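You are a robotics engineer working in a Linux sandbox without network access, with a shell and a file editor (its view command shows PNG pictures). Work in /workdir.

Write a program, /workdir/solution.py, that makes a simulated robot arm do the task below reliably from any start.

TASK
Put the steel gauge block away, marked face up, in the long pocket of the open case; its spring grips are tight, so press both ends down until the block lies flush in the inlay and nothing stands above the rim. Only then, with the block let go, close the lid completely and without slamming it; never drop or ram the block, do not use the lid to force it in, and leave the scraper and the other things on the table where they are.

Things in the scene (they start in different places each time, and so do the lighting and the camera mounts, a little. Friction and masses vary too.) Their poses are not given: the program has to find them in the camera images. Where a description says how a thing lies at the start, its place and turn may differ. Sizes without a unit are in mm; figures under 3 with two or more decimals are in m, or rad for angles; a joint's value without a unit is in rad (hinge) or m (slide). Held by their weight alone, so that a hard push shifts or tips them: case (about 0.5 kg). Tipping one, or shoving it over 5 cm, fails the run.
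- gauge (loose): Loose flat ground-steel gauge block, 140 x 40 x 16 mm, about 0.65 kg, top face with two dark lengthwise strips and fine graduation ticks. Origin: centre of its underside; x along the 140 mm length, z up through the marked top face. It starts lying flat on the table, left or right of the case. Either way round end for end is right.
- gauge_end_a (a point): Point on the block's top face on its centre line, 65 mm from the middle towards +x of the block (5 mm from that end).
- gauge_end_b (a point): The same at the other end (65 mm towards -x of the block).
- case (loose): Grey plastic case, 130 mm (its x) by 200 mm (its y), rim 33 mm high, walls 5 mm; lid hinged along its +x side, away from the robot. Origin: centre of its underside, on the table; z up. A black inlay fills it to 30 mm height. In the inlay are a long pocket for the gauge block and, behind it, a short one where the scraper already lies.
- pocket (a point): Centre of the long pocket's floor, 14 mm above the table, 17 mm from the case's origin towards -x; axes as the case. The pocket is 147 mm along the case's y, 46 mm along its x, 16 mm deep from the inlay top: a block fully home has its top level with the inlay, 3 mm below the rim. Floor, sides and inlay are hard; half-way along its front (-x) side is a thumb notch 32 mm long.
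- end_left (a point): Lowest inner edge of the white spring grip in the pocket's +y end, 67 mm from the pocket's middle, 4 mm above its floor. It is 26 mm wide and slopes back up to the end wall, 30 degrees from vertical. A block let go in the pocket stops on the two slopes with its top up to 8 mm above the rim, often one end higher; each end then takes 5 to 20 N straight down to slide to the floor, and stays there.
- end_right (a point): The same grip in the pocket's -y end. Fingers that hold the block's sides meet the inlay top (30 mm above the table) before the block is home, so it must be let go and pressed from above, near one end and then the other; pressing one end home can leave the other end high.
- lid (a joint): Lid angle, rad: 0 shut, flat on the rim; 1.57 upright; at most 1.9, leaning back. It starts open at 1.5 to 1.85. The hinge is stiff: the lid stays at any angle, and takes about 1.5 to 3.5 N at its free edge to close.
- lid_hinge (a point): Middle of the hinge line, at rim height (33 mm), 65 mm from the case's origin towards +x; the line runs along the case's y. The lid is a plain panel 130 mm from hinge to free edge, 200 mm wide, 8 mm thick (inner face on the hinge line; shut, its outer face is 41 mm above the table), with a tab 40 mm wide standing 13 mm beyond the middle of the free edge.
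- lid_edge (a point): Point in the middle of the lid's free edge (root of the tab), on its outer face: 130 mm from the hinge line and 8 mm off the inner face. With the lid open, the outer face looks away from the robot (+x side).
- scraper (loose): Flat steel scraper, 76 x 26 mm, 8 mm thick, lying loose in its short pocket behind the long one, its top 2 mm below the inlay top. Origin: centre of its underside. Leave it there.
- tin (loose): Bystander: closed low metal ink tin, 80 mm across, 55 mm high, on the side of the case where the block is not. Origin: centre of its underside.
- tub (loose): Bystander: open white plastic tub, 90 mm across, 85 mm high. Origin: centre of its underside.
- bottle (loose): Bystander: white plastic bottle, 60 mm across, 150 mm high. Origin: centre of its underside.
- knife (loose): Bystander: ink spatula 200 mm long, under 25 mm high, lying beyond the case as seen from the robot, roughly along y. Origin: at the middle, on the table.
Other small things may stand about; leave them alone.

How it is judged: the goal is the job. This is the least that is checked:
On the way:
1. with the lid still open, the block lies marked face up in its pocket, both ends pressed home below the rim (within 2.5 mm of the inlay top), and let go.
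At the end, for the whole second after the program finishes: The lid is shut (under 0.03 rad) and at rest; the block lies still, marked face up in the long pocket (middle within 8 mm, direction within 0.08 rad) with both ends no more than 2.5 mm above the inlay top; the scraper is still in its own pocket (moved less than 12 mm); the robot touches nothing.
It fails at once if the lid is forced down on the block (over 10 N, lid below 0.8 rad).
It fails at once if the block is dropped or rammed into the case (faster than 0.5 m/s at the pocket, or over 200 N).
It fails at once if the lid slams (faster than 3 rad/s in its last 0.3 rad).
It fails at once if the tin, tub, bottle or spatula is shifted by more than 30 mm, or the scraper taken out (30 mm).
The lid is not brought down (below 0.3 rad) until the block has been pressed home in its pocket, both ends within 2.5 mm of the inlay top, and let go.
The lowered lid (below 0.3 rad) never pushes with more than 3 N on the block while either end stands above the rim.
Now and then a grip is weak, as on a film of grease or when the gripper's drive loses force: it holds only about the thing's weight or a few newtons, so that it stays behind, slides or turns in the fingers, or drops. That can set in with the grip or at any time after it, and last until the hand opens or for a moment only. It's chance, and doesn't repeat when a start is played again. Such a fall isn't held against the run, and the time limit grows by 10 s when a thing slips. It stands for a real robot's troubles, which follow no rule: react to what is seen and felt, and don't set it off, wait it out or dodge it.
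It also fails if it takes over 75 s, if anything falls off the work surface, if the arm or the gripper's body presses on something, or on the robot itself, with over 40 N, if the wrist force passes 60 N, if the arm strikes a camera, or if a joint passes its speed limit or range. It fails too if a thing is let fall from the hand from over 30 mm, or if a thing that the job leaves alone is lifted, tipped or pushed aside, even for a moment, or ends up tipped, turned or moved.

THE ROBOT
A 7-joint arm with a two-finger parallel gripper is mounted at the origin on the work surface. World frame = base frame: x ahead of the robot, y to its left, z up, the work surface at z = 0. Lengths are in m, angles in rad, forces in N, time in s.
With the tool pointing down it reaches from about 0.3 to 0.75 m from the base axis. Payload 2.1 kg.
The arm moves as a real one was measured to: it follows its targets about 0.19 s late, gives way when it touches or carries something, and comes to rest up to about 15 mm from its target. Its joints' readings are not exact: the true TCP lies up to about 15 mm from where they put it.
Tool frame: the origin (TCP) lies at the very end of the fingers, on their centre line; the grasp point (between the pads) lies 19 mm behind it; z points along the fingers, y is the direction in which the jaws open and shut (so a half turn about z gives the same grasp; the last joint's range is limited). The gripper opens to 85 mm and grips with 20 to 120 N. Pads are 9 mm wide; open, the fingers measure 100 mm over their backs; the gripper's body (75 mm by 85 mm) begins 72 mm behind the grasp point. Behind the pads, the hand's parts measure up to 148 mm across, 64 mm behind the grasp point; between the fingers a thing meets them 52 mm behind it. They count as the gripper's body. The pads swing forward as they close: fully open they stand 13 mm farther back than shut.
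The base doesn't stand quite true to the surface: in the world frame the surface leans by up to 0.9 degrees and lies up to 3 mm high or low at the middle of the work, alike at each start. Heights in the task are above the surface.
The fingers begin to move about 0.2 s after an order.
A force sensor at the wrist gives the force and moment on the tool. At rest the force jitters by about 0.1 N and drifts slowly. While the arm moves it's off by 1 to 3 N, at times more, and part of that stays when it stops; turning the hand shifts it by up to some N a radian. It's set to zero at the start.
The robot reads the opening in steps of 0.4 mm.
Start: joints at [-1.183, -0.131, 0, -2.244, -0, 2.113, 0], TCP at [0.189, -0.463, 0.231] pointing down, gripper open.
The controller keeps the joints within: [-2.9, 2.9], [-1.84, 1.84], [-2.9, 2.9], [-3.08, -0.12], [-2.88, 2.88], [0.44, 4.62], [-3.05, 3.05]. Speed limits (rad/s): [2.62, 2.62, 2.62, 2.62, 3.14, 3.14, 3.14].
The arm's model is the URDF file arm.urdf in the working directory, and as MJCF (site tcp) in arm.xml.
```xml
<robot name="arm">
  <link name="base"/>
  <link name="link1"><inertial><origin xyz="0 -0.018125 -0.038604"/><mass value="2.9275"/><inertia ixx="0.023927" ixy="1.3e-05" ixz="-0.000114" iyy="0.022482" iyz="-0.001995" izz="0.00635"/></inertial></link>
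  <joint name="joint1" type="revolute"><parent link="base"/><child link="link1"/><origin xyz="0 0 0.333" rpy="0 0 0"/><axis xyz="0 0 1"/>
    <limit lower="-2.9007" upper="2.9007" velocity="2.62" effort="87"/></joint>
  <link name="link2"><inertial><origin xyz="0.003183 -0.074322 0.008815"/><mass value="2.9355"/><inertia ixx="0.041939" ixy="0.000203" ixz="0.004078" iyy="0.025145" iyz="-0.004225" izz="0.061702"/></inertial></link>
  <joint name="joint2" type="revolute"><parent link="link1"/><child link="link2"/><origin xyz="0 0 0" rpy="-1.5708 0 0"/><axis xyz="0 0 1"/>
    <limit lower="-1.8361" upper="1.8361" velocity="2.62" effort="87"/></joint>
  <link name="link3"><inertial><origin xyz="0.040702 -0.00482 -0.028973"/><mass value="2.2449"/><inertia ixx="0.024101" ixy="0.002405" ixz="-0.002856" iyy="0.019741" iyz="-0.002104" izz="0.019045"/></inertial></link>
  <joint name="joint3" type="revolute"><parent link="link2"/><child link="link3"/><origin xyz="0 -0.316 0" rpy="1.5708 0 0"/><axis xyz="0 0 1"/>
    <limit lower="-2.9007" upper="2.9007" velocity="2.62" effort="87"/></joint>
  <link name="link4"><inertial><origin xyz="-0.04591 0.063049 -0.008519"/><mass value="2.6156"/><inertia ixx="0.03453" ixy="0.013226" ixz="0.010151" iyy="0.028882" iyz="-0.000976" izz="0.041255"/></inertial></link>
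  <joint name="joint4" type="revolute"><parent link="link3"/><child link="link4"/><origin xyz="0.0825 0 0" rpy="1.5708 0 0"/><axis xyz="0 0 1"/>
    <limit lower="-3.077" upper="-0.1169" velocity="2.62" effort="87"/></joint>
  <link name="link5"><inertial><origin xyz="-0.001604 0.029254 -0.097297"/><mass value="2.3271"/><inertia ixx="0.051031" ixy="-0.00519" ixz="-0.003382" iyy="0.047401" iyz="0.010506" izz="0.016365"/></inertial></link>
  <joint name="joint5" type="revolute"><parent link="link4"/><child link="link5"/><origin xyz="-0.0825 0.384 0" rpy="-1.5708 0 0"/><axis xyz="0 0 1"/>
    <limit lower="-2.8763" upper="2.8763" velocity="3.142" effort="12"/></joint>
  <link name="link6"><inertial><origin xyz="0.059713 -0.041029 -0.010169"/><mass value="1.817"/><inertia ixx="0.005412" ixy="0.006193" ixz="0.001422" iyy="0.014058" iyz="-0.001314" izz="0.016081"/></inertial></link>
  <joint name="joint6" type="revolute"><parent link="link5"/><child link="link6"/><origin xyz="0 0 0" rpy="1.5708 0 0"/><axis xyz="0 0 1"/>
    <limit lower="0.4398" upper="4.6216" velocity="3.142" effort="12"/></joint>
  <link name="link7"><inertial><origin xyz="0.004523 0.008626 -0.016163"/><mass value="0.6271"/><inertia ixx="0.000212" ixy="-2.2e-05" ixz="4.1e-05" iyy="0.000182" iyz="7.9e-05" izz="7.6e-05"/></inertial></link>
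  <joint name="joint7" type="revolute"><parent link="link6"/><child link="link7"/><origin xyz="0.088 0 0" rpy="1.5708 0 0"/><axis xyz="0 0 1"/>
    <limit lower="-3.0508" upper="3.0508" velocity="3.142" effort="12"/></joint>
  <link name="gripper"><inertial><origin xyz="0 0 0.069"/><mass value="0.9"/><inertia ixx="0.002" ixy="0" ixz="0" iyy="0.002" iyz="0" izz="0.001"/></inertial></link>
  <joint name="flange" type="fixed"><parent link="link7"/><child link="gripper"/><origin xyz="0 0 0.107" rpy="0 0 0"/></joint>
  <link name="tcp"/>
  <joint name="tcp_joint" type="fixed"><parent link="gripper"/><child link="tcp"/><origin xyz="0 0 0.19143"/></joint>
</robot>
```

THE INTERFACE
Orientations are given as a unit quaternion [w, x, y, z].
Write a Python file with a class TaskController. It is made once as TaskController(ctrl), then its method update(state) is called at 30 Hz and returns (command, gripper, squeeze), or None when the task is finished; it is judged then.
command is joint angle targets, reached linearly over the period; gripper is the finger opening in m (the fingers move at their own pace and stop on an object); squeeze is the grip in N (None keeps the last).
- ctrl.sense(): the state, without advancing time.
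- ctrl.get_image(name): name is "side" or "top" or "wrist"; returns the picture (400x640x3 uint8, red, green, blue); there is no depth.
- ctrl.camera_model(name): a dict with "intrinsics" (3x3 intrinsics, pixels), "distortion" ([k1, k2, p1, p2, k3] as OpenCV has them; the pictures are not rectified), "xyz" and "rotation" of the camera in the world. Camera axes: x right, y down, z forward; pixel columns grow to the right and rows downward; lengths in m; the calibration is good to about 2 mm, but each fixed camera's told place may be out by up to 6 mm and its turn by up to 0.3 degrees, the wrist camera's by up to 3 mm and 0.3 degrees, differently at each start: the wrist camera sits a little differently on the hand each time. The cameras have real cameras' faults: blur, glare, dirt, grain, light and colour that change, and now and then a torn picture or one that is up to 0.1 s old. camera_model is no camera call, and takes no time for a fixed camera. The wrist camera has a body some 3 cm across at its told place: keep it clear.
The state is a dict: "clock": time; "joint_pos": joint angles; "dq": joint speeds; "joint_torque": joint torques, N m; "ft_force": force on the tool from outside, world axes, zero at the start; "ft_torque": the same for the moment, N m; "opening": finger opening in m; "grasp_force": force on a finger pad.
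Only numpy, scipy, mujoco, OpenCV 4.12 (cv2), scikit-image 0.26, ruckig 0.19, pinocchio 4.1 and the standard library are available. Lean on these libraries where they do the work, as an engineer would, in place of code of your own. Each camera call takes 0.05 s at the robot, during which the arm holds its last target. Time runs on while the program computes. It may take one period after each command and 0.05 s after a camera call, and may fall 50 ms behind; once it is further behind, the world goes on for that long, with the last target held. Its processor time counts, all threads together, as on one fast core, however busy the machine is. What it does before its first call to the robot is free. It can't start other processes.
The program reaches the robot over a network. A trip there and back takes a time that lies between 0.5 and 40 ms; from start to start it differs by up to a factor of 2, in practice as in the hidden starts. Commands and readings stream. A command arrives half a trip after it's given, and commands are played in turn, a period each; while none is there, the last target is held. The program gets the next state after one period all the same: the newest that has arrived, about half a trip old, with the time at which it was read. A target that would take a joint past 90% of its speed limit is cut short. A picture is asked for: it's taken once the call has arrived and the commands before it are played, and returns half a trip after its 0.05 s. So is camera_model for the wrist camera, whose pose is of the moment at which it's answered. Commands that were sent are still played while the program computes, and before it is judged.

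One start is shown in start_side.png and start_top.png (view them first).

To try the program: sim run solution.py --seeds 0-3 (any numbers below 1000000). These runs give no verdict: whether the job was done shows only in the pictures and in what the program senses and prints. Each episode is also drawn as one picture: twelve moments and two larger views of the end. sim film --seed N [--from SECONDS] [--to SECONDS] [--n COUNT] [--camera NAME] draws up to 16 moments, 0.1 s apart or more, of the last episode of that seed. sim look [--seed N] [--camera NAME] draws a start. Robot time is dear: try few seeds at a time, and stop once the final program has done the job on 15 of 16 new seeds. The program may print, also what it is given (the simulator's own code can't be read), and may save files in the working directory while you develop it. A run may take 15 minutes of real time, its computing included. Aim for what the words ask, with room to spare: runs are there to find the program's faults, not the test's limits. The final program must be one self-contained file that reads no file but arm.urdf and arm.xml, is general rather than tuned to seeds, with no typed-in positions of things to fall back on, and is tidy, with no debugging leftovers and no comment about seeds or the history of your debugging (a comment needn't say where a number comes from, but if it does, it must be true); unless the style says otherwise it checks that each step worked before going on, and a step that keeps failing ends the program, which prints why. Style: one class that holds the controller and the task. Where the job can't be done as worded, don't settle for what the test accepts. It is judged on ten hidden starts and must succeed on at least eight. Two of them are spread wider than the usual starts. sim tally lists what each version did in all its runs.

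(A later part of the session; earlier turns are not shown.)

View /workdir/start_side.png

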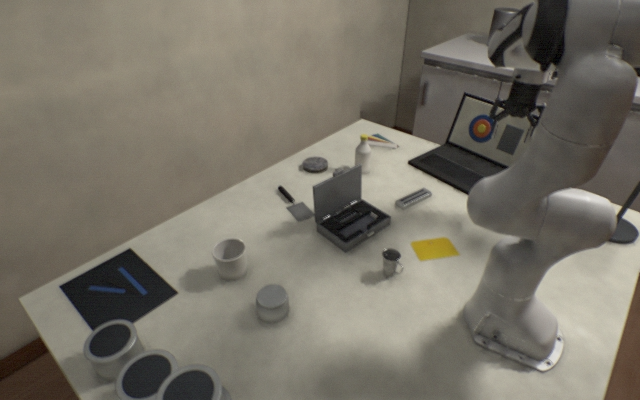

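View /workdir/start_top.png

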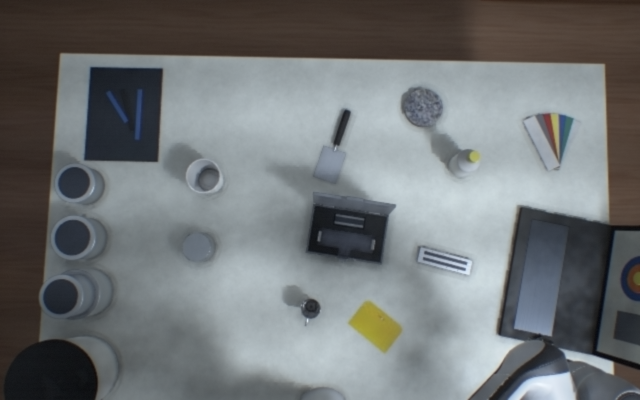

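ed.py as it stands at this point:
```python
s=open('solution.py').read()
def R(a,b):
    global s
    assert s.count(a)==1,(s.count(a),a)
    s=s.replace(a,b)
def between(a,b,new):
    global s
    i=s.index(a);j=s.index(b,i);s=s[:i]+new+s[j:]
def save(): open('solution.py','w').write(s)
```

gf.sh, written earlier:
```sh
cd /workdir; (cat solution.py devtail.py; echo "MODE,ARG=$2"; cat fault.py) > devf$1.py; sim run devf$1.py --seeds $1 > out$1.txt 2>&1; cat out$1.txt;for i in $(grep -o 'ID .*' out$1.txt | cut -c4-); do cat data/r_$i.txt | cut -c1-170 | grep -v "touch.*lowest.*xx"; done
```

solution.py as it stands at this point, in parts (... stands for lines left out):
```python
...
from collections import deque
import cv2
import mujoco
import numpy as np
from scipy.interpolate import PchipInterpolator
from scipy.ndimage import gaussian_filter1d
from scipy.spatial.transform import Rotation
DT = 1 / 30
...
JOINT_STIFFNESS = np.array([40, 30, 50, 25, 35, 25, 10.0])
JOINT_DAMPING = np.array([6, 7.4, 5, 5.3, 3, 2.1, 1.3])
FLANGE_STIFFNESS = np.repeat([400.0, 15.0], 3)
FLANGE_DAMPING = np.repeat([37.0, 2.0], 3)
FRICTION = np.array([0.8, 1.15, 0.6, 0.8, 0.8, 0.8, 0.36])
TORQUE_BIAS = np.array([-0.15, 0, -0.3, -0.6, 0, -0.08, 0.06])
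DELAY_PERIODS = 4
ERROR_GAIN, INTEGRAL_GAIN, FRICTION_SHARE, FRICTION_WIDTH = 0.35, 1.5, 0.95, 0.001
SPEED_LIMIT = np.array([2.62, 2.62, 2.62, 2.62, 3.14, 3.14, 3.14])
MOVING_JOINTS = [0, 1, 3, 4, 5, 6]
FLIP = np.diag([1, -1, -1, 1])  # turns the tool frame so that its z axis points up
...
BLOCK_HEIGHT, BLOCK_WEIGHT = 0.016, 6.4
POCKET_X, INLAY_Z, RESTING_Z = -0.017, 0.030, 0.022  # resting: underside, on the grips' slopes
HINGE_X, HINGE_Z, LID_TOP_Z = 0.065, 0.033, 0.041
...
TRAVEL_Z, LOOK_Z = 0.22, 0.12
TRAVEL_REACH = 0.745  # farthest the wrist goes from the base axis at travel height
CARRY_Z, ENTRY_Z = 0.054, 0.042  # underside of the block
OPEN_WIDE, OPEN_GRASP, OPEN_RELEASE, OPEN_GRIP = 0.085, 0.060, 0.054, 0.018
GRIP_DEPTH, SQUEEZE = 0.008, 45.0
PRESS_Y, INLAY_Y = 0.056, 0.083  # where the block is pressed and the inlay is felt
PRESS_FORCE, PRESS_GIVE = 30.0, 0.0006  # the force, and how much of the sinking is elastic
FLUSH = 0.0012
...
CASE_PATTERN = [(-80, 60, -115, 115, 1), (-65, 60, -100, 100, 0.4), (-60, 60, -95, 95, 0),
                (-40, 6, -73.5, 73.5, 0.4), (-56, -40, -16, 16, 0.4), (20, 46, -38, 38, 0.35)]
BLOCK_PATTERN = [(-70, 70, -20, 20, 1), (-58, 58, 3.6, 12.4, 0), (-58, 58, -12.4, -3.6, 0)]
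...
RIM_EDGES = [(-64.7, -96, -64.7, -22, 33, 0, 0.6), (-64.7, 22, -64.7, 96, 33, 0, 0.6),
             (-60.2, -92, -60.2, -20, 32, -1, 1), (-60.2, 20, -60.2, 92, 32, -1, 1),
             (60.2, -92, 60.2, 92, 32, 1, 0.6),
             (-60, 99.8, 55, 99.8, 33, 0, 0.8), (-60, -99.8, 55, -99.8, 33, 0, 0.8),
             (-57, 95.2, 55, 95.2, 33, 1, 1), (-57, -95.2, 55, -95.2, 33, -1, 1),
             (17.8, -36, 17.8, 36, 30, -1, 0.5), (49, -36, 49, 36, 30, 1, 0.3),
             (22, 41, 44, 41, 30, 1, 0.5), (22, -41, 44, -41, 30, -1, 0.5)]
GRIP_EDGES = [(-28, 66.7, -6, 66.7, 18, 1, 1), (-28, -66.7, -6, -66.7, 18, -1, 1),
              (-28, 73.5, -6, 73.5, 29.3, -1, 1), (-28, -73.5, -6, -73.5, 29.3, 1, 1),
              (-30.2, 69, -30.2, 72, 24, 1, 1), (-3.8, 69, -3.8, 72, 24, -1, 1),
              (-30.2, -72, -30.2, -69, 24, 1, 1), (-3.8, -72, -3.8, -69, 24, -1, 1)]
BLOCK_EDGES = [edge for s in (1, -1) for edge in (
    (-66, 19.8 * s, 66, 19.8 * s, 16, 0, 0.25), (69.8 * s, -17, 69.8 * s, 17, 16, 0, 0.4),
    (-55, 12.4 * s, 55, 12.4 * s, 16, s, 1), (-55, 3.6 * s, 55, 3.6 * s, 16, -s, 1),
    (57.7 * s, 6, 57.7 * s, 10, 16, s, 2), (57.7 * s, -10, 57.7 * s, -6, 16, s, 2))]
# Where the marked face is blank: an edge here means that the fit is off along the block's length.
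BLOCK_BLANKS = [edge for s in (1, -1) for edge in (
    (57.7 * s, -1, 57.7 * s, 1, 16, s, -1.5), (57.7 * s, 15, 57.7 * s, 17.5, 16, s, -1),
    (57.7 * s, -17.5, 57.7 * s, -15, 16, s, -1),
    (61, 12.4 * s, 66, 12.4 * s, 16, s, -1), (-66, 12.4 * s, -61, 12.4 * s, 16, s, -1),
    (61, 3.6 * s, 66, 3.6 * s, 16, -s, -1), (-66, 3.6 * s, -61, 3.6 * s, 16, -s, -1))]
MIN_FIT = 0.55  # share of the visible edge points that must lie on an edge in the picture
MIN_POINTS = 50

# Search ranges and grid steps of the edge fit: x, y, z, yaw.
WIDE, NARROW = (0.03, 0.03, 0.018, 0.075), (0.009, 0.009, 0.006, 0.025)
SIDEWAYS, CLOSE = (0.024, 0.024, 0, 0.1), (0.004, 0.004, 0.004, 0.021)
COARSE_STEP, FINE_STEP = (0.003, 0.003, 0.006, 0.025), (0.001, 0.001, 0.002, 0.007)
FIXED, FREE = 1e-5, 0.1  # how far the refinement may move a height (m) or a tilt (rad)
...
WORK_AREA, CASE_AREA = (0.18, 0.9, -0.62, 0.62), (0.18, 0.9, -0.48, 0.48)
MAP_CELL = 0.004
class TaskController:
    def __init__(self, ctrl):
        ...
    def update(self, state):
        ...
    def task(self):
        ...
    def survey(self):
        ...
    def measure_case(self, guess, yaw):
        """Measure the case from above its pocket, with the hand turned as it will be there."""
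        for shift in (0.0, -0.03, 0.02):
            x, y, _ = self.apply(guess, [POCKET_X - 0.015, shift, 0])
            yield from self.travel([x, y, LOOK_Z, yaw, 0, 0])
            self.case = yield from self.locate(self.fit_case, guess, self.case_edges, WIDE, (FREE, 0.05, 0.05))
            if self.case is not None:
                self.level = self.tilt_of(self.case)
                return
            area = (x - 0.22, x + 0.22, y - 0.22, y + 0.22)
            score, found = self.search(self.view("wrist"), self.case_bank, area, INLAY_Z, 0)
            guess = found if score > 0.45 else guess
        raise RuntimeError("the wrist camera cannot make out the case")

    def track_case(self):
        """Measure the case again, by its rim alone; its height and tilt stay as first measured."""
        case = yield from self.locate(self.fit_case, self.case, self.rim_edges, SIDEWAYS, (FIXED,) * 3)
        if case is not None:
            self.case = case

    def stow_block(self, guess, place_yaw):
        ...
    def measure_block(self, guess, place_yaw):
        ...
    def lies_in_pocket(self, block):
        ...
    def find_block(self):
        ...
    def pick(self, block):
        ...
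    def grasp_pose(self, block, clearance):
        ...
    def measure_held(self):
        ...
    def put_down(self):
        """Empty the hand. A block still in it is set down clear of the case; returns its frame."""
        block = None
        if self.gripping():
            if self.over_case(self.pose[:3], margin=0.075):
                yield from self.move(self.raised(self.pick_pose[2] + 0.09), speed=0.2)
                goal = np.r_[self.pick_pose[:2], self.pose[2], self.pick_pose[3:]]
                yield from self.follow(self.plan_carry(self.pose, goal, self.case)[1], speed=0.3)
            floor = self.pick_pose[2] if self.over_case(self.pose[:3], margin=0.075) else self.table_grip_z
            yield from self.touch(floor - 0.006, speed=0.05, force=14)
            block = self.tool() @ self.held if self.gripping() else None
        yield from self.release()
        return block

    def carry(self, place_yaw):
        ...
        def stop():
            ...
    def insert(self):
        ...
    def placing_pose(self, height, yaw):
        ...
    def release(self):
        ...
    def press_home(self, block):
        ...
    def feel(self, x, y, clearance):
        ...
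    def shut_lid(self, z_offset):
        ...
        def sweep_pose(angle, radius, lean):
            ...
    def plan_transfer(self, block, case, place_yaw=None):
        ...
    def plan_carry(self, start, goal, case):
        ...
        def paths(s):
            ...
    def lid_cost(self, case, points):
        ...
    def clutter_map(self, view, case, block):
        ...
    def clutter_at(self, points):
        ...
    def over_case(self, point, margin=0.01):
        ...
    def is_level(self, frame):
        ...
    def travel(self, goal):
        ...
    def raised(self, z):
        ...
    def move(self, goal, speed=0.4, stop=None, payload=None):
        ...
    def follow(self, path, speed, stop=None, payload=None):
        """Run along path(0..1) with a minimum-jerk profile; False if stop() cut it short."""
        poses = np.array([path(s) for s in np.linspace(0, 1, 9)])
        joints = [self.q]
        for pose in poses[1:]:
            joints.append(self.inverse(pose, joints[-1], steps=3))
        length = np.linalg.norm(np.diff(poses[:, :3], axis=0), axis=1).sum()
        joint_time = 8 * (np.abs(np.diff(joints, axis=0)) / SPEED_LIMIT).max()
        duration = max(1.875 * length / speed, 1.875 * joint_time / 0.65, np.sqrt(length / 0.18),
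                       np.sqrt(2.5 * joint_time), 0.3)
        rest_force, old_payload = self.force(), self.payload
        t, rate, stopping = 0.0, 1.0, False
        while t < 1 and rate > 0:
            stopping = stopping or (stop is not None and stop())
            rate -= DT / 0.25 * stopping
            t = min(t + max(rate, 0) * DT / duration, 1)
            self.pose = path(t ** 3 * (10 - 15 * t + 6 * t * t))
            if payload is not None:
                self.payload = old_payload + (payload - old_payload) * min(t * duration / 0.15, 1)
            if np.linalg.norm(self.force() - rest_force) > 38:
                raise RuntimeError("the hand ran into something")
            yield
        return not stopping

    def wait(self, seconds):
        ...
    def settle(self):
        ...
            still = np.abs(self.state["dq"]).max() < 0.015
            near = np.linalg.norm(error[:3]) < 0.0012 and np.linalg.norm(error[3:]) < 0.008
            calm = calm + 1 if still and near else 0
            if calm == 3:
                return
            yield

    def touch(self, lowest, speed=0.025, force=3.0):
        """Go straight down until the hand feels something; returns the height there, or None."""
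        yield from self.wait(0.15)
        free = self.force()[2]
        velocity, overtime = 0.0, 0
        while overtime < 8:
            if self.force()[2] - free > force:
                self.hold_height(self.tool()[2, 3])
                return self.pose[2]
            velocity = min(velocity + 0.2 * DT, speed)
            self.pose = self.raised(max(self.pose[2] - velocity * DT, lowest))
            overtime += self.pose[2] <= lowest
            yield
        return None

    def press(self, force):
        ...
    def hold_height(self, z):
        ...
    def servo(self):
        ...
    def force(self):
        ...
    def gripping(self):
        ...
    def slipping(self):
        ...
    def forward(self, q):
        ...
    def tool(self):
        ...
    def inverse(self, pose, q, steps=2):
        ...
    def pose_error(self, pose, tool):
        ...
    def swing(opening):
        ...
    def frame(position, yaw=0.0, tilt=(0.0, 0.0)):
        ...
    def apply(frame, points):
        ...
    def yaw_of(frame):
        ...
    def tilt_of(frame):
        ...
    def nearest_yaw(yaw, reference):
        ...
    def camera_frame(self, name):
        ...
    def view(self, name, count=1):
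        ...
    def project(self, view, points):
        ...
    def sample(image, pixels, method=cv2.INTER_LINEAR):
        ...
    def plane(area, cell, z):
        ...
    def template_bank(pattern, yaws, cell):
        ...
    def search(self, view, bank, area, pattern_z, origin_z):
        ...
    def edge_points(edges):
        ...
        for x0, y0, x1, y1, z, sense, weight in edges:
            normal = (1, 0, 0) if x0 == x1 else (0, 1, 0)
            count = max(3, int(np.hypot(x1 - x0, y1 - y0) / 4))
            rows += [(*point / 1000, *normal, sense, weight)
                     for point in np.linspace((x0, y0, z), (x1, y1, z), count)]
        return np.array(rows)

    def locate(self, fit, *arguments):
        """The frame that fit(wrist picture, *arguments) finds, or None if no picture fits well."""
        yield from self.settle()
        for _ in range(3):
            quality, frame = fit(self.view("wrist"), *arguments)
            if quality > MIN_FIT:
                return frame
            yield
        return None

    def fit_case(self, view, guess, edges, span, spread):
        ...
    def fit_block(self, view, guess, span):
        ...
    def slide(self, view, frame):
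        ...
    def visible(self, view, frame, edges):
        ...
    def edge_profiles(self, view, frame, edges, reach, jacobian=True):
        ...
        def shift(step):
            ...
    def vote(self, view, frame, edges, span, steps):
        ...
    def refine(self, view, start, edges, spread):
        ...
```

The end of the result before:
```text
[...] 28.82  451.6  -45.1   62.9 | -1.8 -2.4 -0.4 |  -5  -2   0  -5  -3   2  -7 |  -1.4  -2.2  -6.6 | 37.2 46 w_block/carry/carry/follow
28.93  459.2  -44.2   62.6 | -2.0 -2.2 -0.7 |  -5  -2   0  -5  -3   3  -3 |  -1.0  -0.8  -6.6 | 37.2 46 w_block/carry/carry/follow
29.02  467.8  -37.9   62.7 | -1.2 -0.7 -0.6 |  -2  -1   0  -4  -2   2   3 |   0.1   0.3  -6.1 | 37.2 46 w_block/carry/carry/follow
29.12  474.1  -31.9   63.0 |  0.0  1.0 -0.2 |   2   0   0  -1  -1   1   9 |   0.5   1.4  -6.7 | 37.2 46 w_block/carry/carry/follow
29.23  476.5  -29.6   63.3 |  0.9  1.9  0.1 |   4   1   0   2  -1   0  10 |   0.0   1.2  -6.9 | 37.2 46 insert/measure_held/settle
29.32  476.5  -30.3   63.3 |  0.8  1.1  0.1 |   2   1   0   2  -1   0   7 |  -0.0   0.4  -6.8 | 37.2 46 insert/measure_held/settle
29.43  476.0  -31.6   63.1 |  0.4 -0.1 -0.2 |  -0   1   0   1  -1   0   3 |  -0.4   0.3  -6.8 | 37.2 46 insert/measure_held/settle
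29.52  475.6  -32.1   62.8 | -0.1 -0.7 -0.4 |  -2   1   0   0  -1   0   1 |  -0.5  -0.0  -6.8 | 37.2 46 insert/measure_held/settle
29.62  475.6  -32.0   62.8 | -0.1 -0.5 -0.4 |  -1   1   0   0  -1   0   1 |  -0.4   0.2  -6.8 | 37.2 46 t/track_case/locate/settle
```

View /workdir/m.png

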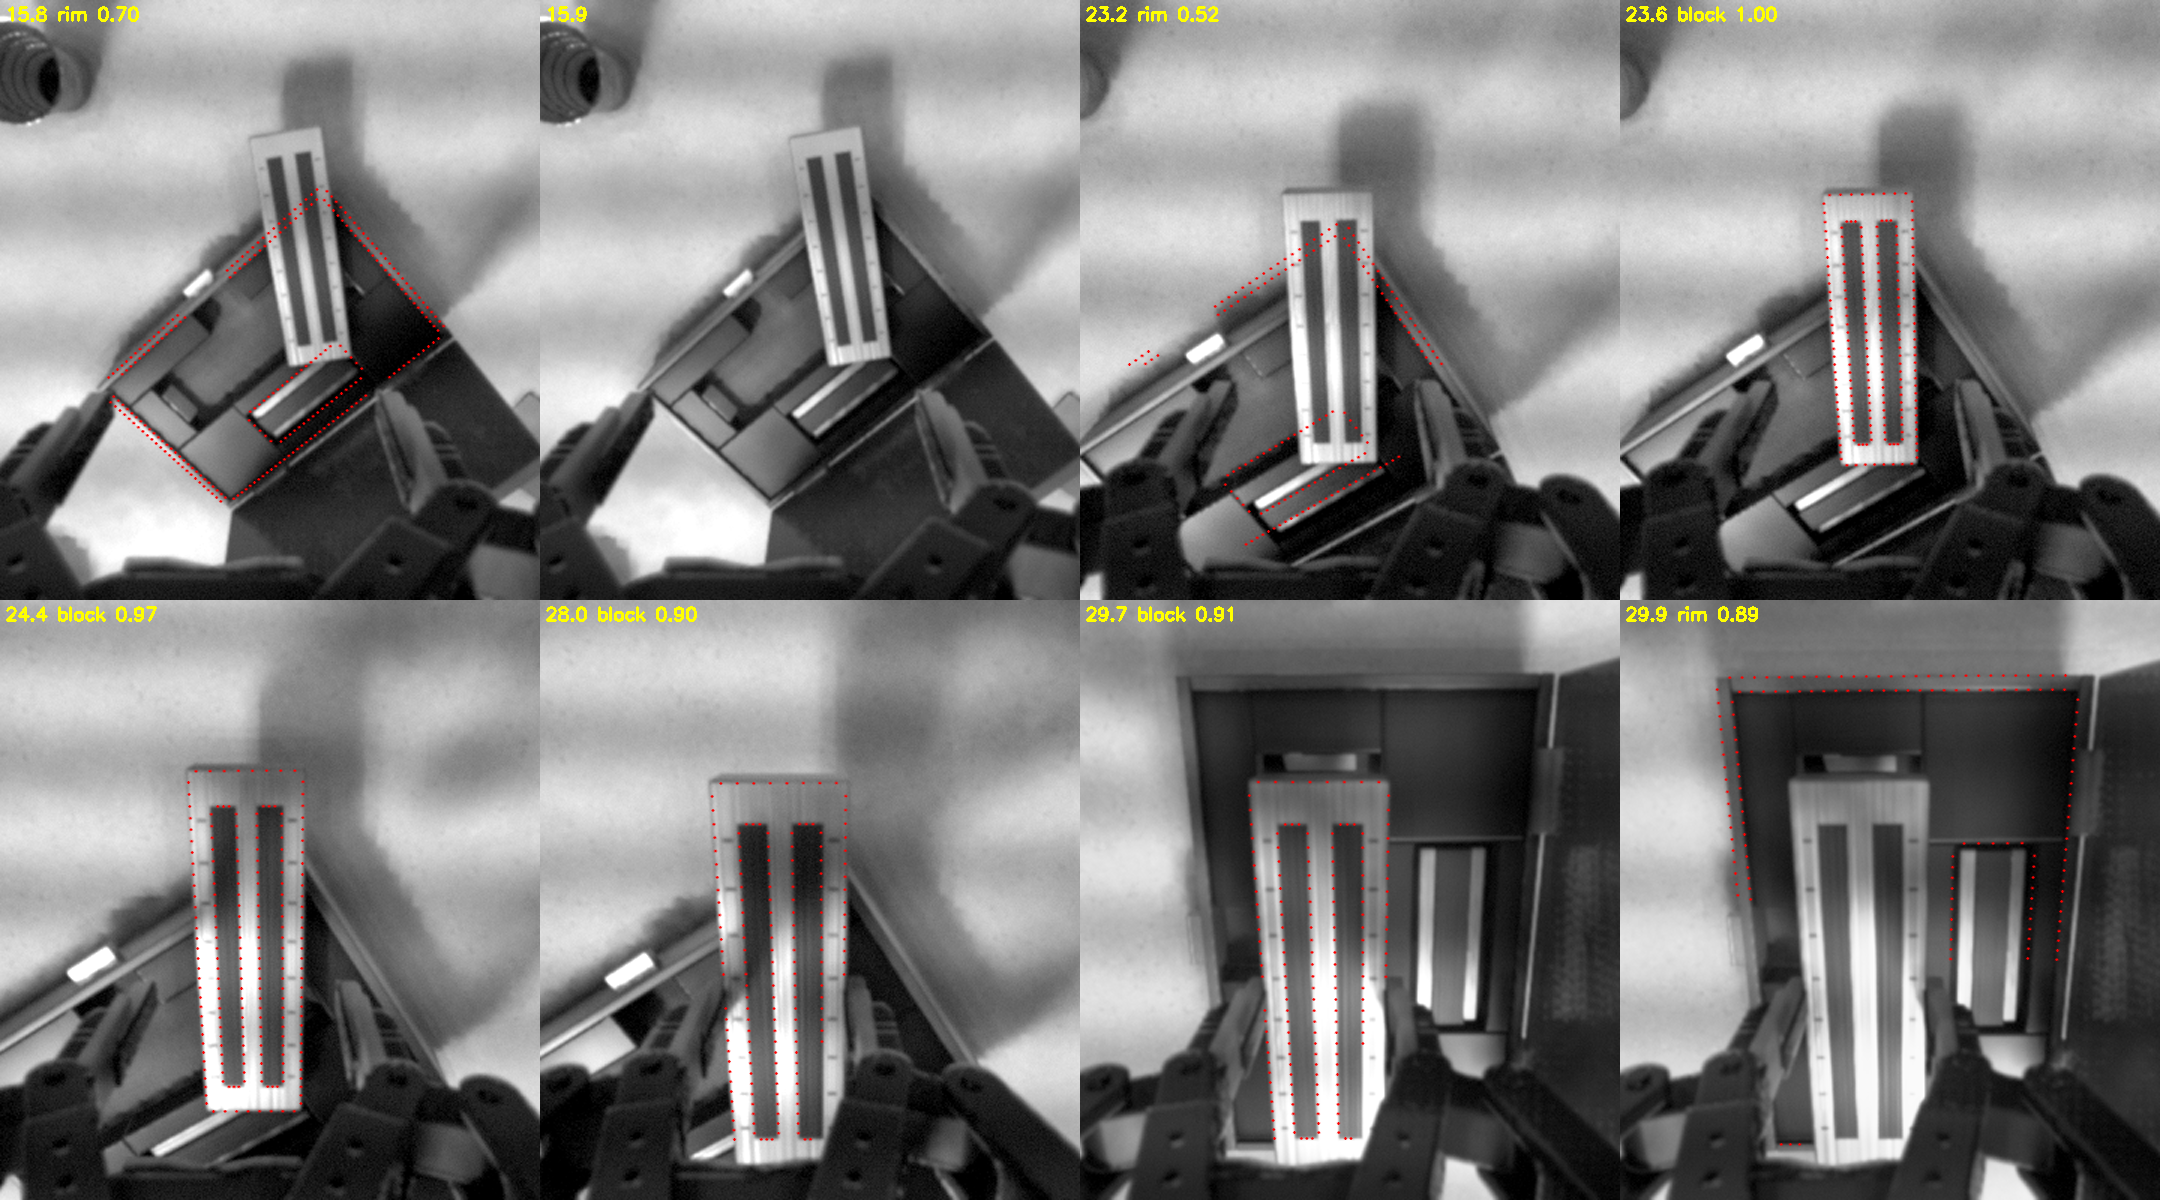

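```bash
cd /workdir; python - <<'E'
from ed import *
R('''MIN_FIT = 0.55  # share of the visible edge points that must lie on an edge in the picture''','''FAIR_FIT, GOOD_FIT = 0.55, 0.68  # share of the visible edge points that lie on an edge in the picture''')
R("def locate(self, fit, *arguments):","def locate(self, fit, *arguments, least=FAIR_FIT):")
R("quality > MIN_FIT","quality > least")
R("        for shift in (0.0, -0.03, 0.02):","        for shift, least in ((0.0, GOOD_FIT), (-0.03, GOOD_FIT), (0.02, FAIR_FIT)):")
R("self.case_edges, WIDE, (FREE, 0.05, 0.05))","self.case_edges, WIDE,\n                                               (FREE, 0.05, 0.05), least=least)")
R("SIDEWAYS, (FIXED,) * 3)","SIDEWAYS,\n                                      (FIXED, FIXED, FIXED), least=GOOD_FIT)")
R('''        rest_force, old_payload = self.force(), self.payload
''','''        old_payload, blocked = self.payload, 0
''')
R('''            if np.linalg.norm(self.force() - rest_force) > 38:
''','''            blocked = blocked + 1 if np.linalg.norm(self.force()) > 25 else 0
            if blocked > 5:
''')
R('''            yield from self.touch(floor - 0.006, speed=0.05, force=14)
''','''            yield from self.touch(floor + 0.008, speed=0.06, force=14)
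            yield from self.touch(floor - 0.006, force=8)
''')
R('''def touch(self, lowest, speed=0.025''','''def touch(self, lowest, speed=0.022''')
save()
E
bash gf.sh 14 "'slip',0" | grep -v feel; sed -n 1,400p solution.py
```

```text
seed 14: ran (48.89 s, 1.48 s of it while the program computed)
  peaks (forces smoothed over 0.04 s; joint_speed as a share of its limit): {'wrist_N': 33.93, 'joint_speed': 0.55}
  printed:
    The block is lost or badly held at 12.0 s; trying again.
    Done at 46.7 s: block pressed home, lid shut.
    ID 4489_15
seed 14 drawn, picture: /workdir/pics/film_22_14.png
1 run
0.2 search 0.78 [556.  56.   0.] -0.060
0.2 search 0.86 [ 505.  -392.5    0. ] 0.458
4.0 fit case 0.97 [566.7  42.    1.6] -97 [  0.8 -20.5] 
7.5 fit block 0.98 [ 509.9 -409.2   -6.5] 484 [  0.8 -20.5] 
8.6 fit block 0.94 [ 510.1 -405.8   -6. ] 488 [  0.8 -20.5] 
10.2 touch -7.3 lowest -19.0 zoff 0.0 [-1.   1.2  5. ]
14.1 fit block 0.98 [ 509.5 -408.2   -6.7] 486 [  0.8 -20.5] 
15.0 fit block 0.95 [ 509.9 -405.    -6. ] 489 [  0.8 -20.5] 
16.8 touch -7.2 lowest -15.3 zoff 3.7 [-1.1  0.7  4.3]
19.5 fit block 0.95 [ 509.2 -402.9   55.8] 491 [  1.4 -21.3]  inhand [ -0.    1.9 -10. ] 1 [-0.  0.]
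22.6 fit block 0.99 [548.3  43.1  55.4] 1474 [  1.2 -21. ]  incase [-17.3  -0.5  54.2] -0 [ 0.4 -0.5] inhand [-0.1  1.9 -9.9] 1 [-0.  0.]
22.8 fit rim 0.81 [565.5  43.2   1.6] -96 [  0.8 -20.5] 
23.4 fit block 1.00 [547.3  44.7  42.7] 1475 [  1.1 -18.9]  incase [-17.3  -0.1  41.4] 0 [0.2 1.6] inhand [-0.1  1.9 -9.9] 1 [-0.  0.]
23.6 fit rim 0.87 [565.4  43.6   1.6] -97 [  0.8 -20.5] 
25.4 touch 31.5 lowest 24.2 zoff 3.9 [-1.3 -0.1 -1.7]
27.4 fit rim 0.94 [566.6  41.6   1.6] -98 [  0.8 -20.5] 
27.6 fit block 1.00 [549.8  43.4  20. ] 1474 [  0.8 -20.5]  incase [-16.5   0.2  18.8] 0 [ 0. -0.]
29.5 touch 37.9 lowest 27.3 zoff 3.9 [-0.6 -0.3  3. ]
31.1 press sank 5.9 incase [-20.   55.1  31.3] F 33.6
32.4 touch 32.7 lowest 27.3 zoff 3.9 [-4.3 -1.   6.4]
34.7 touch 40.2 lowest 26.9 zoff 3.9 [-0.6 -0.2  3.2]
36.3 press sank 9.9 incase [-20.2 -56.6  29.8] F 32.6
37.5 touch 30.9 lowest 26.9 zoff 3.9 [-2.3  0.4 10.6]
39.6 touch 32.4 lowest 27.3 zoff 3.9 [-0.6 -0.2  5.1]
46.7 touch 42.7 lowest 36.3 zoff 3.9 [-4.2 -0.4 12. ]
"""Put the gauge block into its case, press it home and shut the lid.

The overhead camera finds the case and the block roughly. The wrist camera then fits their
edges close to where the hand will work, which cancels most of the arm's reading error, and
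heights are settled by touch. The task is a generator that yields once per control period.

A hand pose is [x, y, z, yaw, tilt about world x, tilt about world y]; a frame is a 4x4 matrix.
"""
from collections import deque

import cv2
import mujoco
import numpy as np
from scipy.interpolate import PchipInterpolator
from scipy.ndimage import gaussian_filter1d
from scipy.spatial.transform import Rotation

DT = 1 / 30

# The arm's own servo: joint and flange springs, dampers, friction and a constant torque error.
JOINT_STIFFNESS = np.array([40, 30, 50, 25, 35, 25, 10.0])
JOINT_DAMPING = np.array([6, 7.4, 5, 5.3, 3, 2.1, 1.3])
FLANGE_STIFFNESS = np.repeat([400.0, 15.0], 3)
FLANGE_DAMPING = np.repeat([37.0, 2.0], 3)
FRICTION = np.array([0.8, 1.15, 0.6, 0.8, 0.8, 0.8, 0.36])
TORQUE_BIAS = np.array([-0.15, 0, -0.3, -0.6, 0, -0.08, 0.06])
DELAY_PERIODS = 4
ERROR_GAIN, INTEGRAL_GAIN, FRICTION_SHARE, FRICTION_WIDTH = 0.35, 1.5, 0.95, 0.001
SPEED_LIMIT = np.array([2.62, 2.62, 2.62, 2.62, 3.14, 3.14, 3.14])
MOVING_JOINTS = [0, 1, 3, 4, 5, 6]
FLIP = np.diag([1, -1, -1, 1])  # turns the tool frame so that its z axis points up

# The things, in their own frames.
BLOCK_HEIGHT, BLOCK_WEIGHT = 0.016, 6.4
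POCKET_X, INLAY_Z, RESTING_Z = -0.017, 0.030, 0.022  # resting: underside, on the grips' slopes
HINGE_X, HINGE_Z, LID_TOP_Z = 0.065, 0.033, 0.041

# How the job is done.
TRAVEL_Z, LOOK_Z = 0.22, 0.12
TRAVEL_REACH = 0.745  # farthest the wrist goes from the base axis at travel height
CARRY_Z, ENTRY_Z = 0.054, 0.042  # underside of the block
OPEN_WIDE, OPEN_GRASP, OPEN_RELEASE, OPEN_GRIP = 0.085, 0.060, 0.054, 0.018
GRIP_DEPTH, SQUEEZE = 0.008, 45.0
PRESS_Y, INLAY_Y = 0.056, 0.083  # where the block is pressed and the inlay is felt
PRESS_FORCE, PRESS_GIVE = 30.0, 0.0006  # the force, and how much of the sinking is elastic
FLUSH = 0.0012

# Shaded rectangles for the rough search, painted in order: x0, x1, y0, y1 (mm), brightness.
CASE_PATTERN = [(-80, 60, -115, 115, 1), (-65, 60, -100, 100, 0.4), (-60, 60, -95, 95, 0),
                (-40, 6, -73.5, 73.5, 0.4), (-56, -40, -16, 16, 0.4), (20, 46, -38, 38, 0.35)]
BLOCK_PATTERN = [(-70, 70, -20, 20, 1), (-58, 58, 3.6, 12.4, 0), (-58, 58, -12.4, -3.6, 0)]

# Edges for the fine fit: x0, y0, x1, y1, z (mm), sense, weight. The sense is +1 if the edge's
# +x or +y side is the brighter one, -1 if it is the darker one and 0 if that depends on the light.
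RIM_EDGES = [(-64.7, -96, -64.7, -22, 33, 0, 0.6), (-64.7, 22, -64.7, 96, 33, 0, 0.6),
             (-60.2, -92, -60.2, -20, 32, -1, 1), (-60.2, 20, -60.2, 92, 32, -1, 1),
             (60.2, -92, 60.2, 92, 32, 1, 0.6),
             (-60, 99.8, 55, 99.8, 33, 0, 0.8), (-60, -99.8, 55, -99.8, 33, 0, 0.8),
             (-57, 95.2, 55, 95.2, 33, 1, 1), (-57, -95.2, 55, -95.2, 33, -1, 1),
             (17.8, -36, 17.8, 36, 30, -1, 0.5), (49, -36, 49, 36, 30, 1, 0.3),
             (22, 41, 44, 41, 30, 1, 0.5), (22, -41, 44, -41, 30, -1, 0.5)]
GRIP_EDGES = [(-28, 66.7, -6, 66.7, 18, 1, 1), (-28, -66.7, -6, -66.7, 18, -1, 1),
              (-28, 73.5, -6, 73.5, 29.3, -1, 1), (-28, -73.5, -6, -73.5, 29.3, 1, 1),
              (-30.2, 69, -30.2, 72, 24, 1, 1), (-3.8, 69, -3.8, 72, 24, -1, 1),
              (-30.2, -72, -30.2, -69, 24, 1, 1), (-3.8, -72, -3.8, -69, 24, -1, 1)]
BLOCK_EDGES = [edge for s in (1, -1) for edge in (
    (-66, 19.8 * s, 66, 19.8 * s, 16, 0, 0.25), (69.8 * s, -17, 69.8 * s, 17, 16, 0, 0.4),
    (-55, 12.4 * s, 55, 12.4 * s, 16, s, 1), (-55, 3.6 * s, 55, 3.6 * s, 16, -s, 1),
    (57.7 * s, 6, 57.7 * s, 10, 16, s, 2), (57.7 * s, -10, 57.7 * s, -6, 16, s, 2))]
# Where the marked face is blank: an edge here means that the fit is off along the block's length.
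BLOCK_BLANKS = [edge for s in (1, -1) for edge in (
    (57.7 * s, -1, 57.7 * s, 1, 16, s, -1.5), (57.7 * s, 15, 57.7 * s, 17.5, 16, s, -1),
    (57.7 * s, -17.5, 57.7 * s, -15, 16, s, -1),
    (61, 12.4 * s, 66, 12.4 * s, 16, s, -1), (-66, 12.4 * s, -61, 12.4 * s, 16, s, -1),
    (61, 3.6 * s, 66, 3.6 * s, 16, -s, -1), (-66, 3.6 * s, -61, 3.6 * s, 16, -s, -1))]
FAIR_FIT, GOOD_FIT = 0.55, 0.68  # share of the visible edge points that lie on an edge in the picture
MIN_POINTS = 50

# Search ranges and grid steps of the edge fit: x, y, z, yaw.
WIDE, NARROW = (0.03, 0.03, 0.018, 0.075), (0.009, 0.009, 0.006, 0.025)
SIDEWAYS, CLOSE = (0.024, 0.024, 0, 0.1), (0.004, 0.004, 0.004, 0.021)
COARSE_STEP, FINE_STEP = (0.003, 0.003, 0.006, 0.025), (0.001, 0.001, 0.002, 0.007)
FIXED, FREE = 1e-5, 0.1  # how far the refinement may move a height (m) or a tilt (rad)

# The parts of the work surface that are searched (x0, x1, y0, y1); the case is between the sides.
WORK_AREA, CASE_AREA = (0.18, 0.9, -0.62, 0.62), (0.18, 0.9, -0.48, 0.48)
MAP_CELL = 0.004


class TaskController:
    def __init__(self, ctrl):
        self.model = mujoco.MjModel.from_xml_path("arm.xml")
        self.data = mujoco.MjData(self.model)
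        self.case_bank = self.template_bank(CASE_PATTERN, np.linspace(-0.72, 0.72, 25), 0.004)
        self.block_bank = self.template_bank(BLOCK_PATTERN, np.arange(48) * np.pi / 48, 0.0025)
        self.case_edges = self.edge_points(RIM_EDGES + GRIP_EDGES)
        self.rim_edges = self.edge_points(RIM_EDGES)
        self.block_edges = self.edge_points(BLOCK_EDGES)
        self.block_blanks = self.edge_points(BLOCK_BLANKS)

        self.ctrl = ctrl
        self.state = ctrl.sense()
        self.q = np.array(self.state["joint_pos"])
        tool = self.tool()
        self.cameras = {name: ctrl.camera_model(name) for name in ("top", "wrist")}
        self.mount = np.linalg.inv(tool) @ self.camera_frame("wrist")
        self.home = np.r_[tool[:3, 3], self.yaw_of(tool), 0, 0]

        self.pose = self.home.copy()
        self.references = deque([self.q] * (DELAY_PERIODS + 1), maxlen=DELAY_PERIODS + 1)
        self.integral = np.zeros(7)
        self.opening = OPEN_WIDE
        self.payload = 0.0  # weight that the arm is told to carry
        self.push = 0.0     # downward force, applied in place of holding the height

        self.case = None          # frame of the case, as the arm's readings place it
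        self.held = None          # frame of the held block in the tool frame
        self.level = np.zeros(2)  # hand tilt that is square to the case
        self.z_offset = 0.0       # height by touch minus height by wrist camera
        self.pick_pose = None     # hand pose at the last grasp
        self.table_grip_z = 0.0   # hand height for a grasp on the table
        self.pad_force = 0.0      # as felt when the last grasp was made
        self.clutter = None
        self.script = self.task()

    def update(self, state):
        self.state = state
        try:
            next(self.script)
        except StopIteration:
            return None
        except RuntimeError as reason:
            print(f"Stopped while backing off: {reason}.")
            return None
        return self.servo(), self.opening, SQUEEZE

    # ------------------------------------------------------------------ the task

    def task(self):
        try:
            case, block = self.survey()
            _, _, place_yaw = self.plan_transfer(block, case)
            yield from self.measure_case(case, place_yaw)
            block[:2, 3] += self.case[:2, 3] - case[:2, 3]
            z_offset = yield from self.stow_block(block, place_yaw)
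            yield from self.shut_lid(z_offset)
            print(f"Done at {self.state['clock']:.1f} s: block pressed home, lid shut.")
        except RuntimeError as reason:
            print(f"Stopped at {self.state['clock']:.1f} s: {reason}.")
        if not self.gripping():
            yield from self.move(self.raised(max(self.pose[2], LOOK_Z)))
            yield from self.settle()

    def survey(self):
        """Rough frames of the case and the block from the overhead camera."""
        for _ in range(3):
            view = self.view("top", count=3)
            case_score, case = self.search(view, self.case_bank, CASE_AREA, INLAY_Z, 0)
            block_score, block = self.search(view, self.block_bank, WORK_AREA, BLOCK_HEIGHT, 0)
            if case_score > 0.45 and block_score > 0.5:
                self.clutter = self.clutter_map(view, case, block)
                return case, block
        raise RuntimeError("the overhead camera does not show both the case and the block")

    def measure_case(self, guess, yaw):
        """Measure the case from above its pocket, with the hand turned as it will be there."""
        for shift, least in ((0.0, GOOD_FIT), (-0.03, GOOD_FIT), (0.02, FAIR_FIT)):
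            x, y, _ = self.apply(guess, [POCKET_X - 0.015, shift, 0])
            yield from self.travel([x, y, LOOK_Z, yaw, 0, 0])
            self.case = yield from self.locate(self.fit_case, guess, self.case_edges, WIDE,
                                               (FREE, 0.05, 0.05), least=least)
            if self.case is not None:
                self.level = self.tilt_of(self.case)
                return
            area = (x - 0.22, x + 0.22, y - 0.22, y + 0.22)
            score, found = self.search(self.view("wrist"), self.case_bank, area, INLAY_Z, 0)
            guess = found if score > 0.45 else guess
        raise RuntimeError("the wrist camera cannot make out the case")

    def track_case(self):
        """Measure the case again, by its rim alone; its height and tilt stay as first measured."""
        case = yield from self.locate(self.fit_case, self.case, self.rim_edges, SIDEWAYS,
                                      (FIXED, FIXED, FIXED), least=GOOD_FIT)
        if case is not None:
            self.case = case

    def stow_block(self, guess, place_yaw):
        """Pick and place the block until it can be pressed home; returns the inlay's z offset."""
        for _ in range(8):
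            block = yield from self.measure_block(guess, place_yaw)
            if block is None:
                guess = yield from self.find_block()
                continue
            if self.lies_in_pocket(block):
                z_offset = yield from self.press_home(block)
                if z_offset is not None:
                    return z_offset
                print(f"The block is stuck on an edge at {self.state['clock']:.1f} s; placing it again.")
                block = yield from self.measure_block(block, place_yaw)
                if block is None:
                    continue
            lifted = yield from self.pick(block)
            if lifted and (yield from self.carry(place_yaw)) and (yield from self.insert()):
                guess = self.case @ self.frame([POCKET_X, 0, RESTING_Z], np.pi / 2)
                continue
            print(f"The block is lost or badly held at {self.state['clock']:.1f} s; trying again.")
            guess = yield from self.put_down()
            if guess is None:
                guess = (yield from self.find_block()) if lifted else block
        raise RuntimeError("could not get the block into its pocket")

    def measure_block(self, guess, place_yaw):
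        """Hover over the block, turned for grasping it, and measure it (and the case under it)."""
        if self.state["opening"] < OPEN_GRIP:
            yield from self.move(self.raised(max(self.pose[2], CARRY_Z)))
        self.opening = OPEN_GRASP
        if self.over_case(guess[:3, 3]):
            bearing = np.arctan2(guess[1, 3], guess[0, 3])
            yaw = self.nearest_yaw(self.yaw_of(guess), np.clip(place_yaw, bearing - 1.1, bearing + 1.1))
        else:
            yaw, _, _ = self.plan_transfer(guess, self.case, place_yaw)
        yield from self.travel([*guess[:2, 3], LOOK_Z, yaw, *self.level])
        if self.over_case(guess[:3, 3], margin=0.05):
            yield from self.track_case()
        return (yield from self.locate(self.fit_block, guess, WIDE))

    def lies_in_pocket(self, block):
        ends = self.apply(np.linalg.inv(self.case) @ block, [[-0.07, 0, 0], [0.07, 0, 0]])
        middle = ends.mean(axis=0)
        return (np.abs(ends[:, 0] - POCKET_X).max() < 0.0042 and abs(middle[1]) < 0.004
                and middle[2] < INLAY_Z - 0.0015)

    def find_block(self):
        """Look for a lost block below the hand, and failing that from the overhead camera."""
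        yield from self.move(self.raised(0.19))
        self.opening = OPEN_WIDE
        yield from self.wait(0.5)
        if self.over_case(self.pose[:3], margin=0.12):
            yield from self.track_case()
        yield from self.settle()
        view = self.view("wrist")
        x, y = self.pose[:2]
        area = (x - 0.25, x + 0.25, y - 0.25, y + 0.25)
        for source in ("wrist", "top"):
            if source == "top":
                yield from self.travel(self.home)
                yield from self.settle()
                view, area = self.view("top", count=3), WORK_AREA
            score, block = max((self.search(view, self.block_bank, area, z + BLOCK_HEIGHT, z)
                                for z in (0, INLAY_Z)), key=lambda hit: hit[0])
            if score > 0.6:
                block[2, 3] = RESTING_Z + 0.005 if self.over_case(block[:3, 3]) else 0
                return block
        raise RuntimeError("the block is nowhere to be seen with its marked face up")

    def pick(self, block):
        """Grip the block's sides at its middle and lift it; True if it came along."""
        yield from self.move(self.grasp_pose(block, 0.022))
        closer = yield from self.locate(self.fit_block, block, NARROW)
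        block = block if closer is None else closer
        pose = self.grasp_pose(block, -GRIP_DEPTH)
        tip_rise = self.swing(OPEN_GRASP) - self.swing(0.04)
        flat_on_table = not self.over_case(block[:3, 3]) and self.is_level(block)
        depth = BLOCK_HEIGHT - GRIP_DEPTH + tip_rise + 0.008 if flat_on_table else 0.0
        yield from self.move(self.grasp_pose(block, 0.006))
        floor = yield from self.touch(pose[2] - depth)
        if floor is not None:
            grip_z = floor + tip_rise + (BLOCK_HEIGHT - GRIP_DEPTH if flat_on_table else 0.0005)
            if grip_z > pose[2] + (0.009 if flat_on_table else 0.005):
                return False
            if flat_on_table:
                self.z_offset += grip_z - pose[2]
                self.table_grip_z = grip_z
            pose[2] = grip_z
        yield from self.move(pose)
        yield from self.settle()
        self.opening, self.pick_pose = OPEN_GRIP, pose
        self.held = np.linalg.inv(self.tool()) @ block
        yield from self.wait(0.75)
        self.pad_force = self.state["grasp_force"]
        if not self.gripping():
            return False
        lift = self.raised(pose[2] + CARRY_Z + self.case[2, 3] - block[2, 3])
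        return ((yield from self.move(lift, speed=0.09, stop=self.slipping, payload=BLOCK_WEIGHT))
                and (yield from self.measure_held()) and abs(self.held[2, 0]) < 0.1)

    def grasp_pose(self, block, clearance):
        """Hand pose that has the fingertips, at the block's width, this far above its top."""
        spot = self.apply(block, [0, 0, BLOCK_HEIGHT + clearance - self.swing(0.04)])
        spot[2] += self.z_offset
        tilt = self.level if self.is_level(block) else self.tilt_of(block)
        return np.r_[spot, self.nearest_yaw(self.yaw_of(block), self.pose[3]), tilt]

    def measure_held(self):
        """Measure how the block sits in the fingers; False if it is gone or barely held."""
        if not self.gripping():
            return False
        yield from self.settle()
        block = yield from self.locate(self.fit_block, self.tool() @ self.held, NARROW)
        if block is None or not self.gripping():
            return False
        self.held = np.linalg.inv(self.tool()) @ block
        return abs(self.held[2, 0]) < 0.3

    def put_down(self):
        """Empty the hand. A block still in it is set down clear of the case; returns its frame."""
        block = None
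        if self.gripping():
            if self.over_case(self.pose[:3], margin=0.075):
                yield from self.move(self.raised(self.pick_pose[2] + 0.09), speed=0.2)
                goal = np.r_[self.pick_pose[:2], self.pose[2], self.pick_pose[3:]]
                yield from self.follow(self.plan_carry(self.pose, goal, self.case)[1], speed=0.3)
            floor = self.pick_pose[2] if self.over_case(self.pose[:3], margin=0.075) else self.table_grip_z
            yield from self.touch(floor + 0.008, speed=0.06, force=14)
            yield from self.touch(floor - 0.006, force=8)
            block = self.tool() @ self.held if self.gripping() else None
        yield from self.release()
        return block

    def carry(self, place_yaw):
        """Take the block low over the table to above the pocket; False if the grip gave way."""
        def stop():
            return not self.gripping() or (self.slipping() and not self.over_case(self.pose[:3], margin=0.13))

        goal = self.placing_pose(CARRY_Z, place_yaw)
        return (yield from self.follow(self.plan_carry(self.pose, goal, self.case)[1], 0.3, stop))

    def insert(self):
        """Line the held block up with the pocket, lower it onto the grips and let go."""
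        for attempt in range(3):
            for _ in range(4):
                if not (yield from self.measure_held()):
                    return False
                yield from self.track_case()
                entry = self.placing_pose(ENTRY_Z, self.pose[3])
                error = np.abs(entry - self.pose)
                if error[:2].max() < 0.002 and error[2] < 0.005 and error[3:].max() < 0.02:
                    break
                yield from self.move(entry, speed=0.1)
            yield from self.move(entry, speed=0.1)
            yield from self.settle()
            seat = self.placing_pose(RESTING_Z, self.pose[3])
            height = yield from self.touch(seat[2] - 0.009, speed=0.02, force=4)
            if height is None or height < seat[2] + 0.0045 or not self.gripping() or attempt == 2:
                break
            yield from self.move(entry, speed=0.1)
        yield from self.release()
        return True

    def placing_pose(self, height, yaw):
        """Hand pose that has the held block squarely over the pocket, its underside at height."""
        tools = [self.case @ self.frame([POCKET_X, 0, height], turn) @ np.linalg.inv(self.held)
                 for turn in (np.pi / 2, -np.pi / 2)]
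        tool = max(tools, key=lambda frame: np.cos(self.yaw_of(frame) - yaw))
        tilt = self.tilt_of(tool @ FLIP)
        upright = Rotation.from_rotvec([*-tilt, 0]).as_matrix() @ tool[:3, :3]
        return np.r_[tool[:3, 3], self.nearest_yaw(self.yaw_of(upright), yaw), tilt]

    def release(self):
        yield from self.move(self.pose, payload=0.0)
        self.opening, self.held = OPEN_RELEASE, None
        yield from self.wait(0.5)
        if self.state["opening"] < 0.046:
            yield from self.wait(1.0)
        if self.state["opening"] < 0.046:
            raise RuntimeError("the fingers do not open")

    def press_home(self, block):
        """Press the ends in turn until both are felt level with the inlay.

        Returns the inlay's z offset, or None if an end rests on the inlay instead of on its grip.
        """
        self.opening = 0.0
        x = (np.linalg.inv(self.case) @ block)[0, 3]
        inlay, other_home, end = {}, False, 1
        for _ in range(7):
            height = yield from self.feel(x, end * PRESS_Y, 0.008 if end in inlay else 0.019)
            if other_home and end in inlay and height - inlay[end] < FLUSH:
                return self.z_offset + np.mean(list(inlay.values()))
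            height += PRESS_GIVE - (yield from self.press(PRESS_FORCE))
            if height > 0.01:
                return None
            if end not in inlay:
                inlay[end] = yield from self.feel(x, end * INLAY_Y, height + 0.005)
            other_home = height - inlay[end] < FLUSH
            end = -end
        raise RuntimeError("the block does not stay down in its pocket")

    def feel(self, x, y, clearance):
        """Touch a spot in the case with the shut fingers; returns its height above the inlay."""
        spot = self.apply(self.case, [x, y, INLAY_Z + self.z_offset])
        above = np.r_[spot[:2], spot[2] + clearance, self.pose[3], self.level]
        if self.pose[2] < above[2]:
            yield from self.move(self.raised(above[2]))
        yield from self.move(above, speed=0.25)
        height = yield from self.touch(spot[2] - 0.008)
        if height is None:
            raise RuntimeError("the fingers found nothing where the block and inlay should be")
        return height - spot[2]
```

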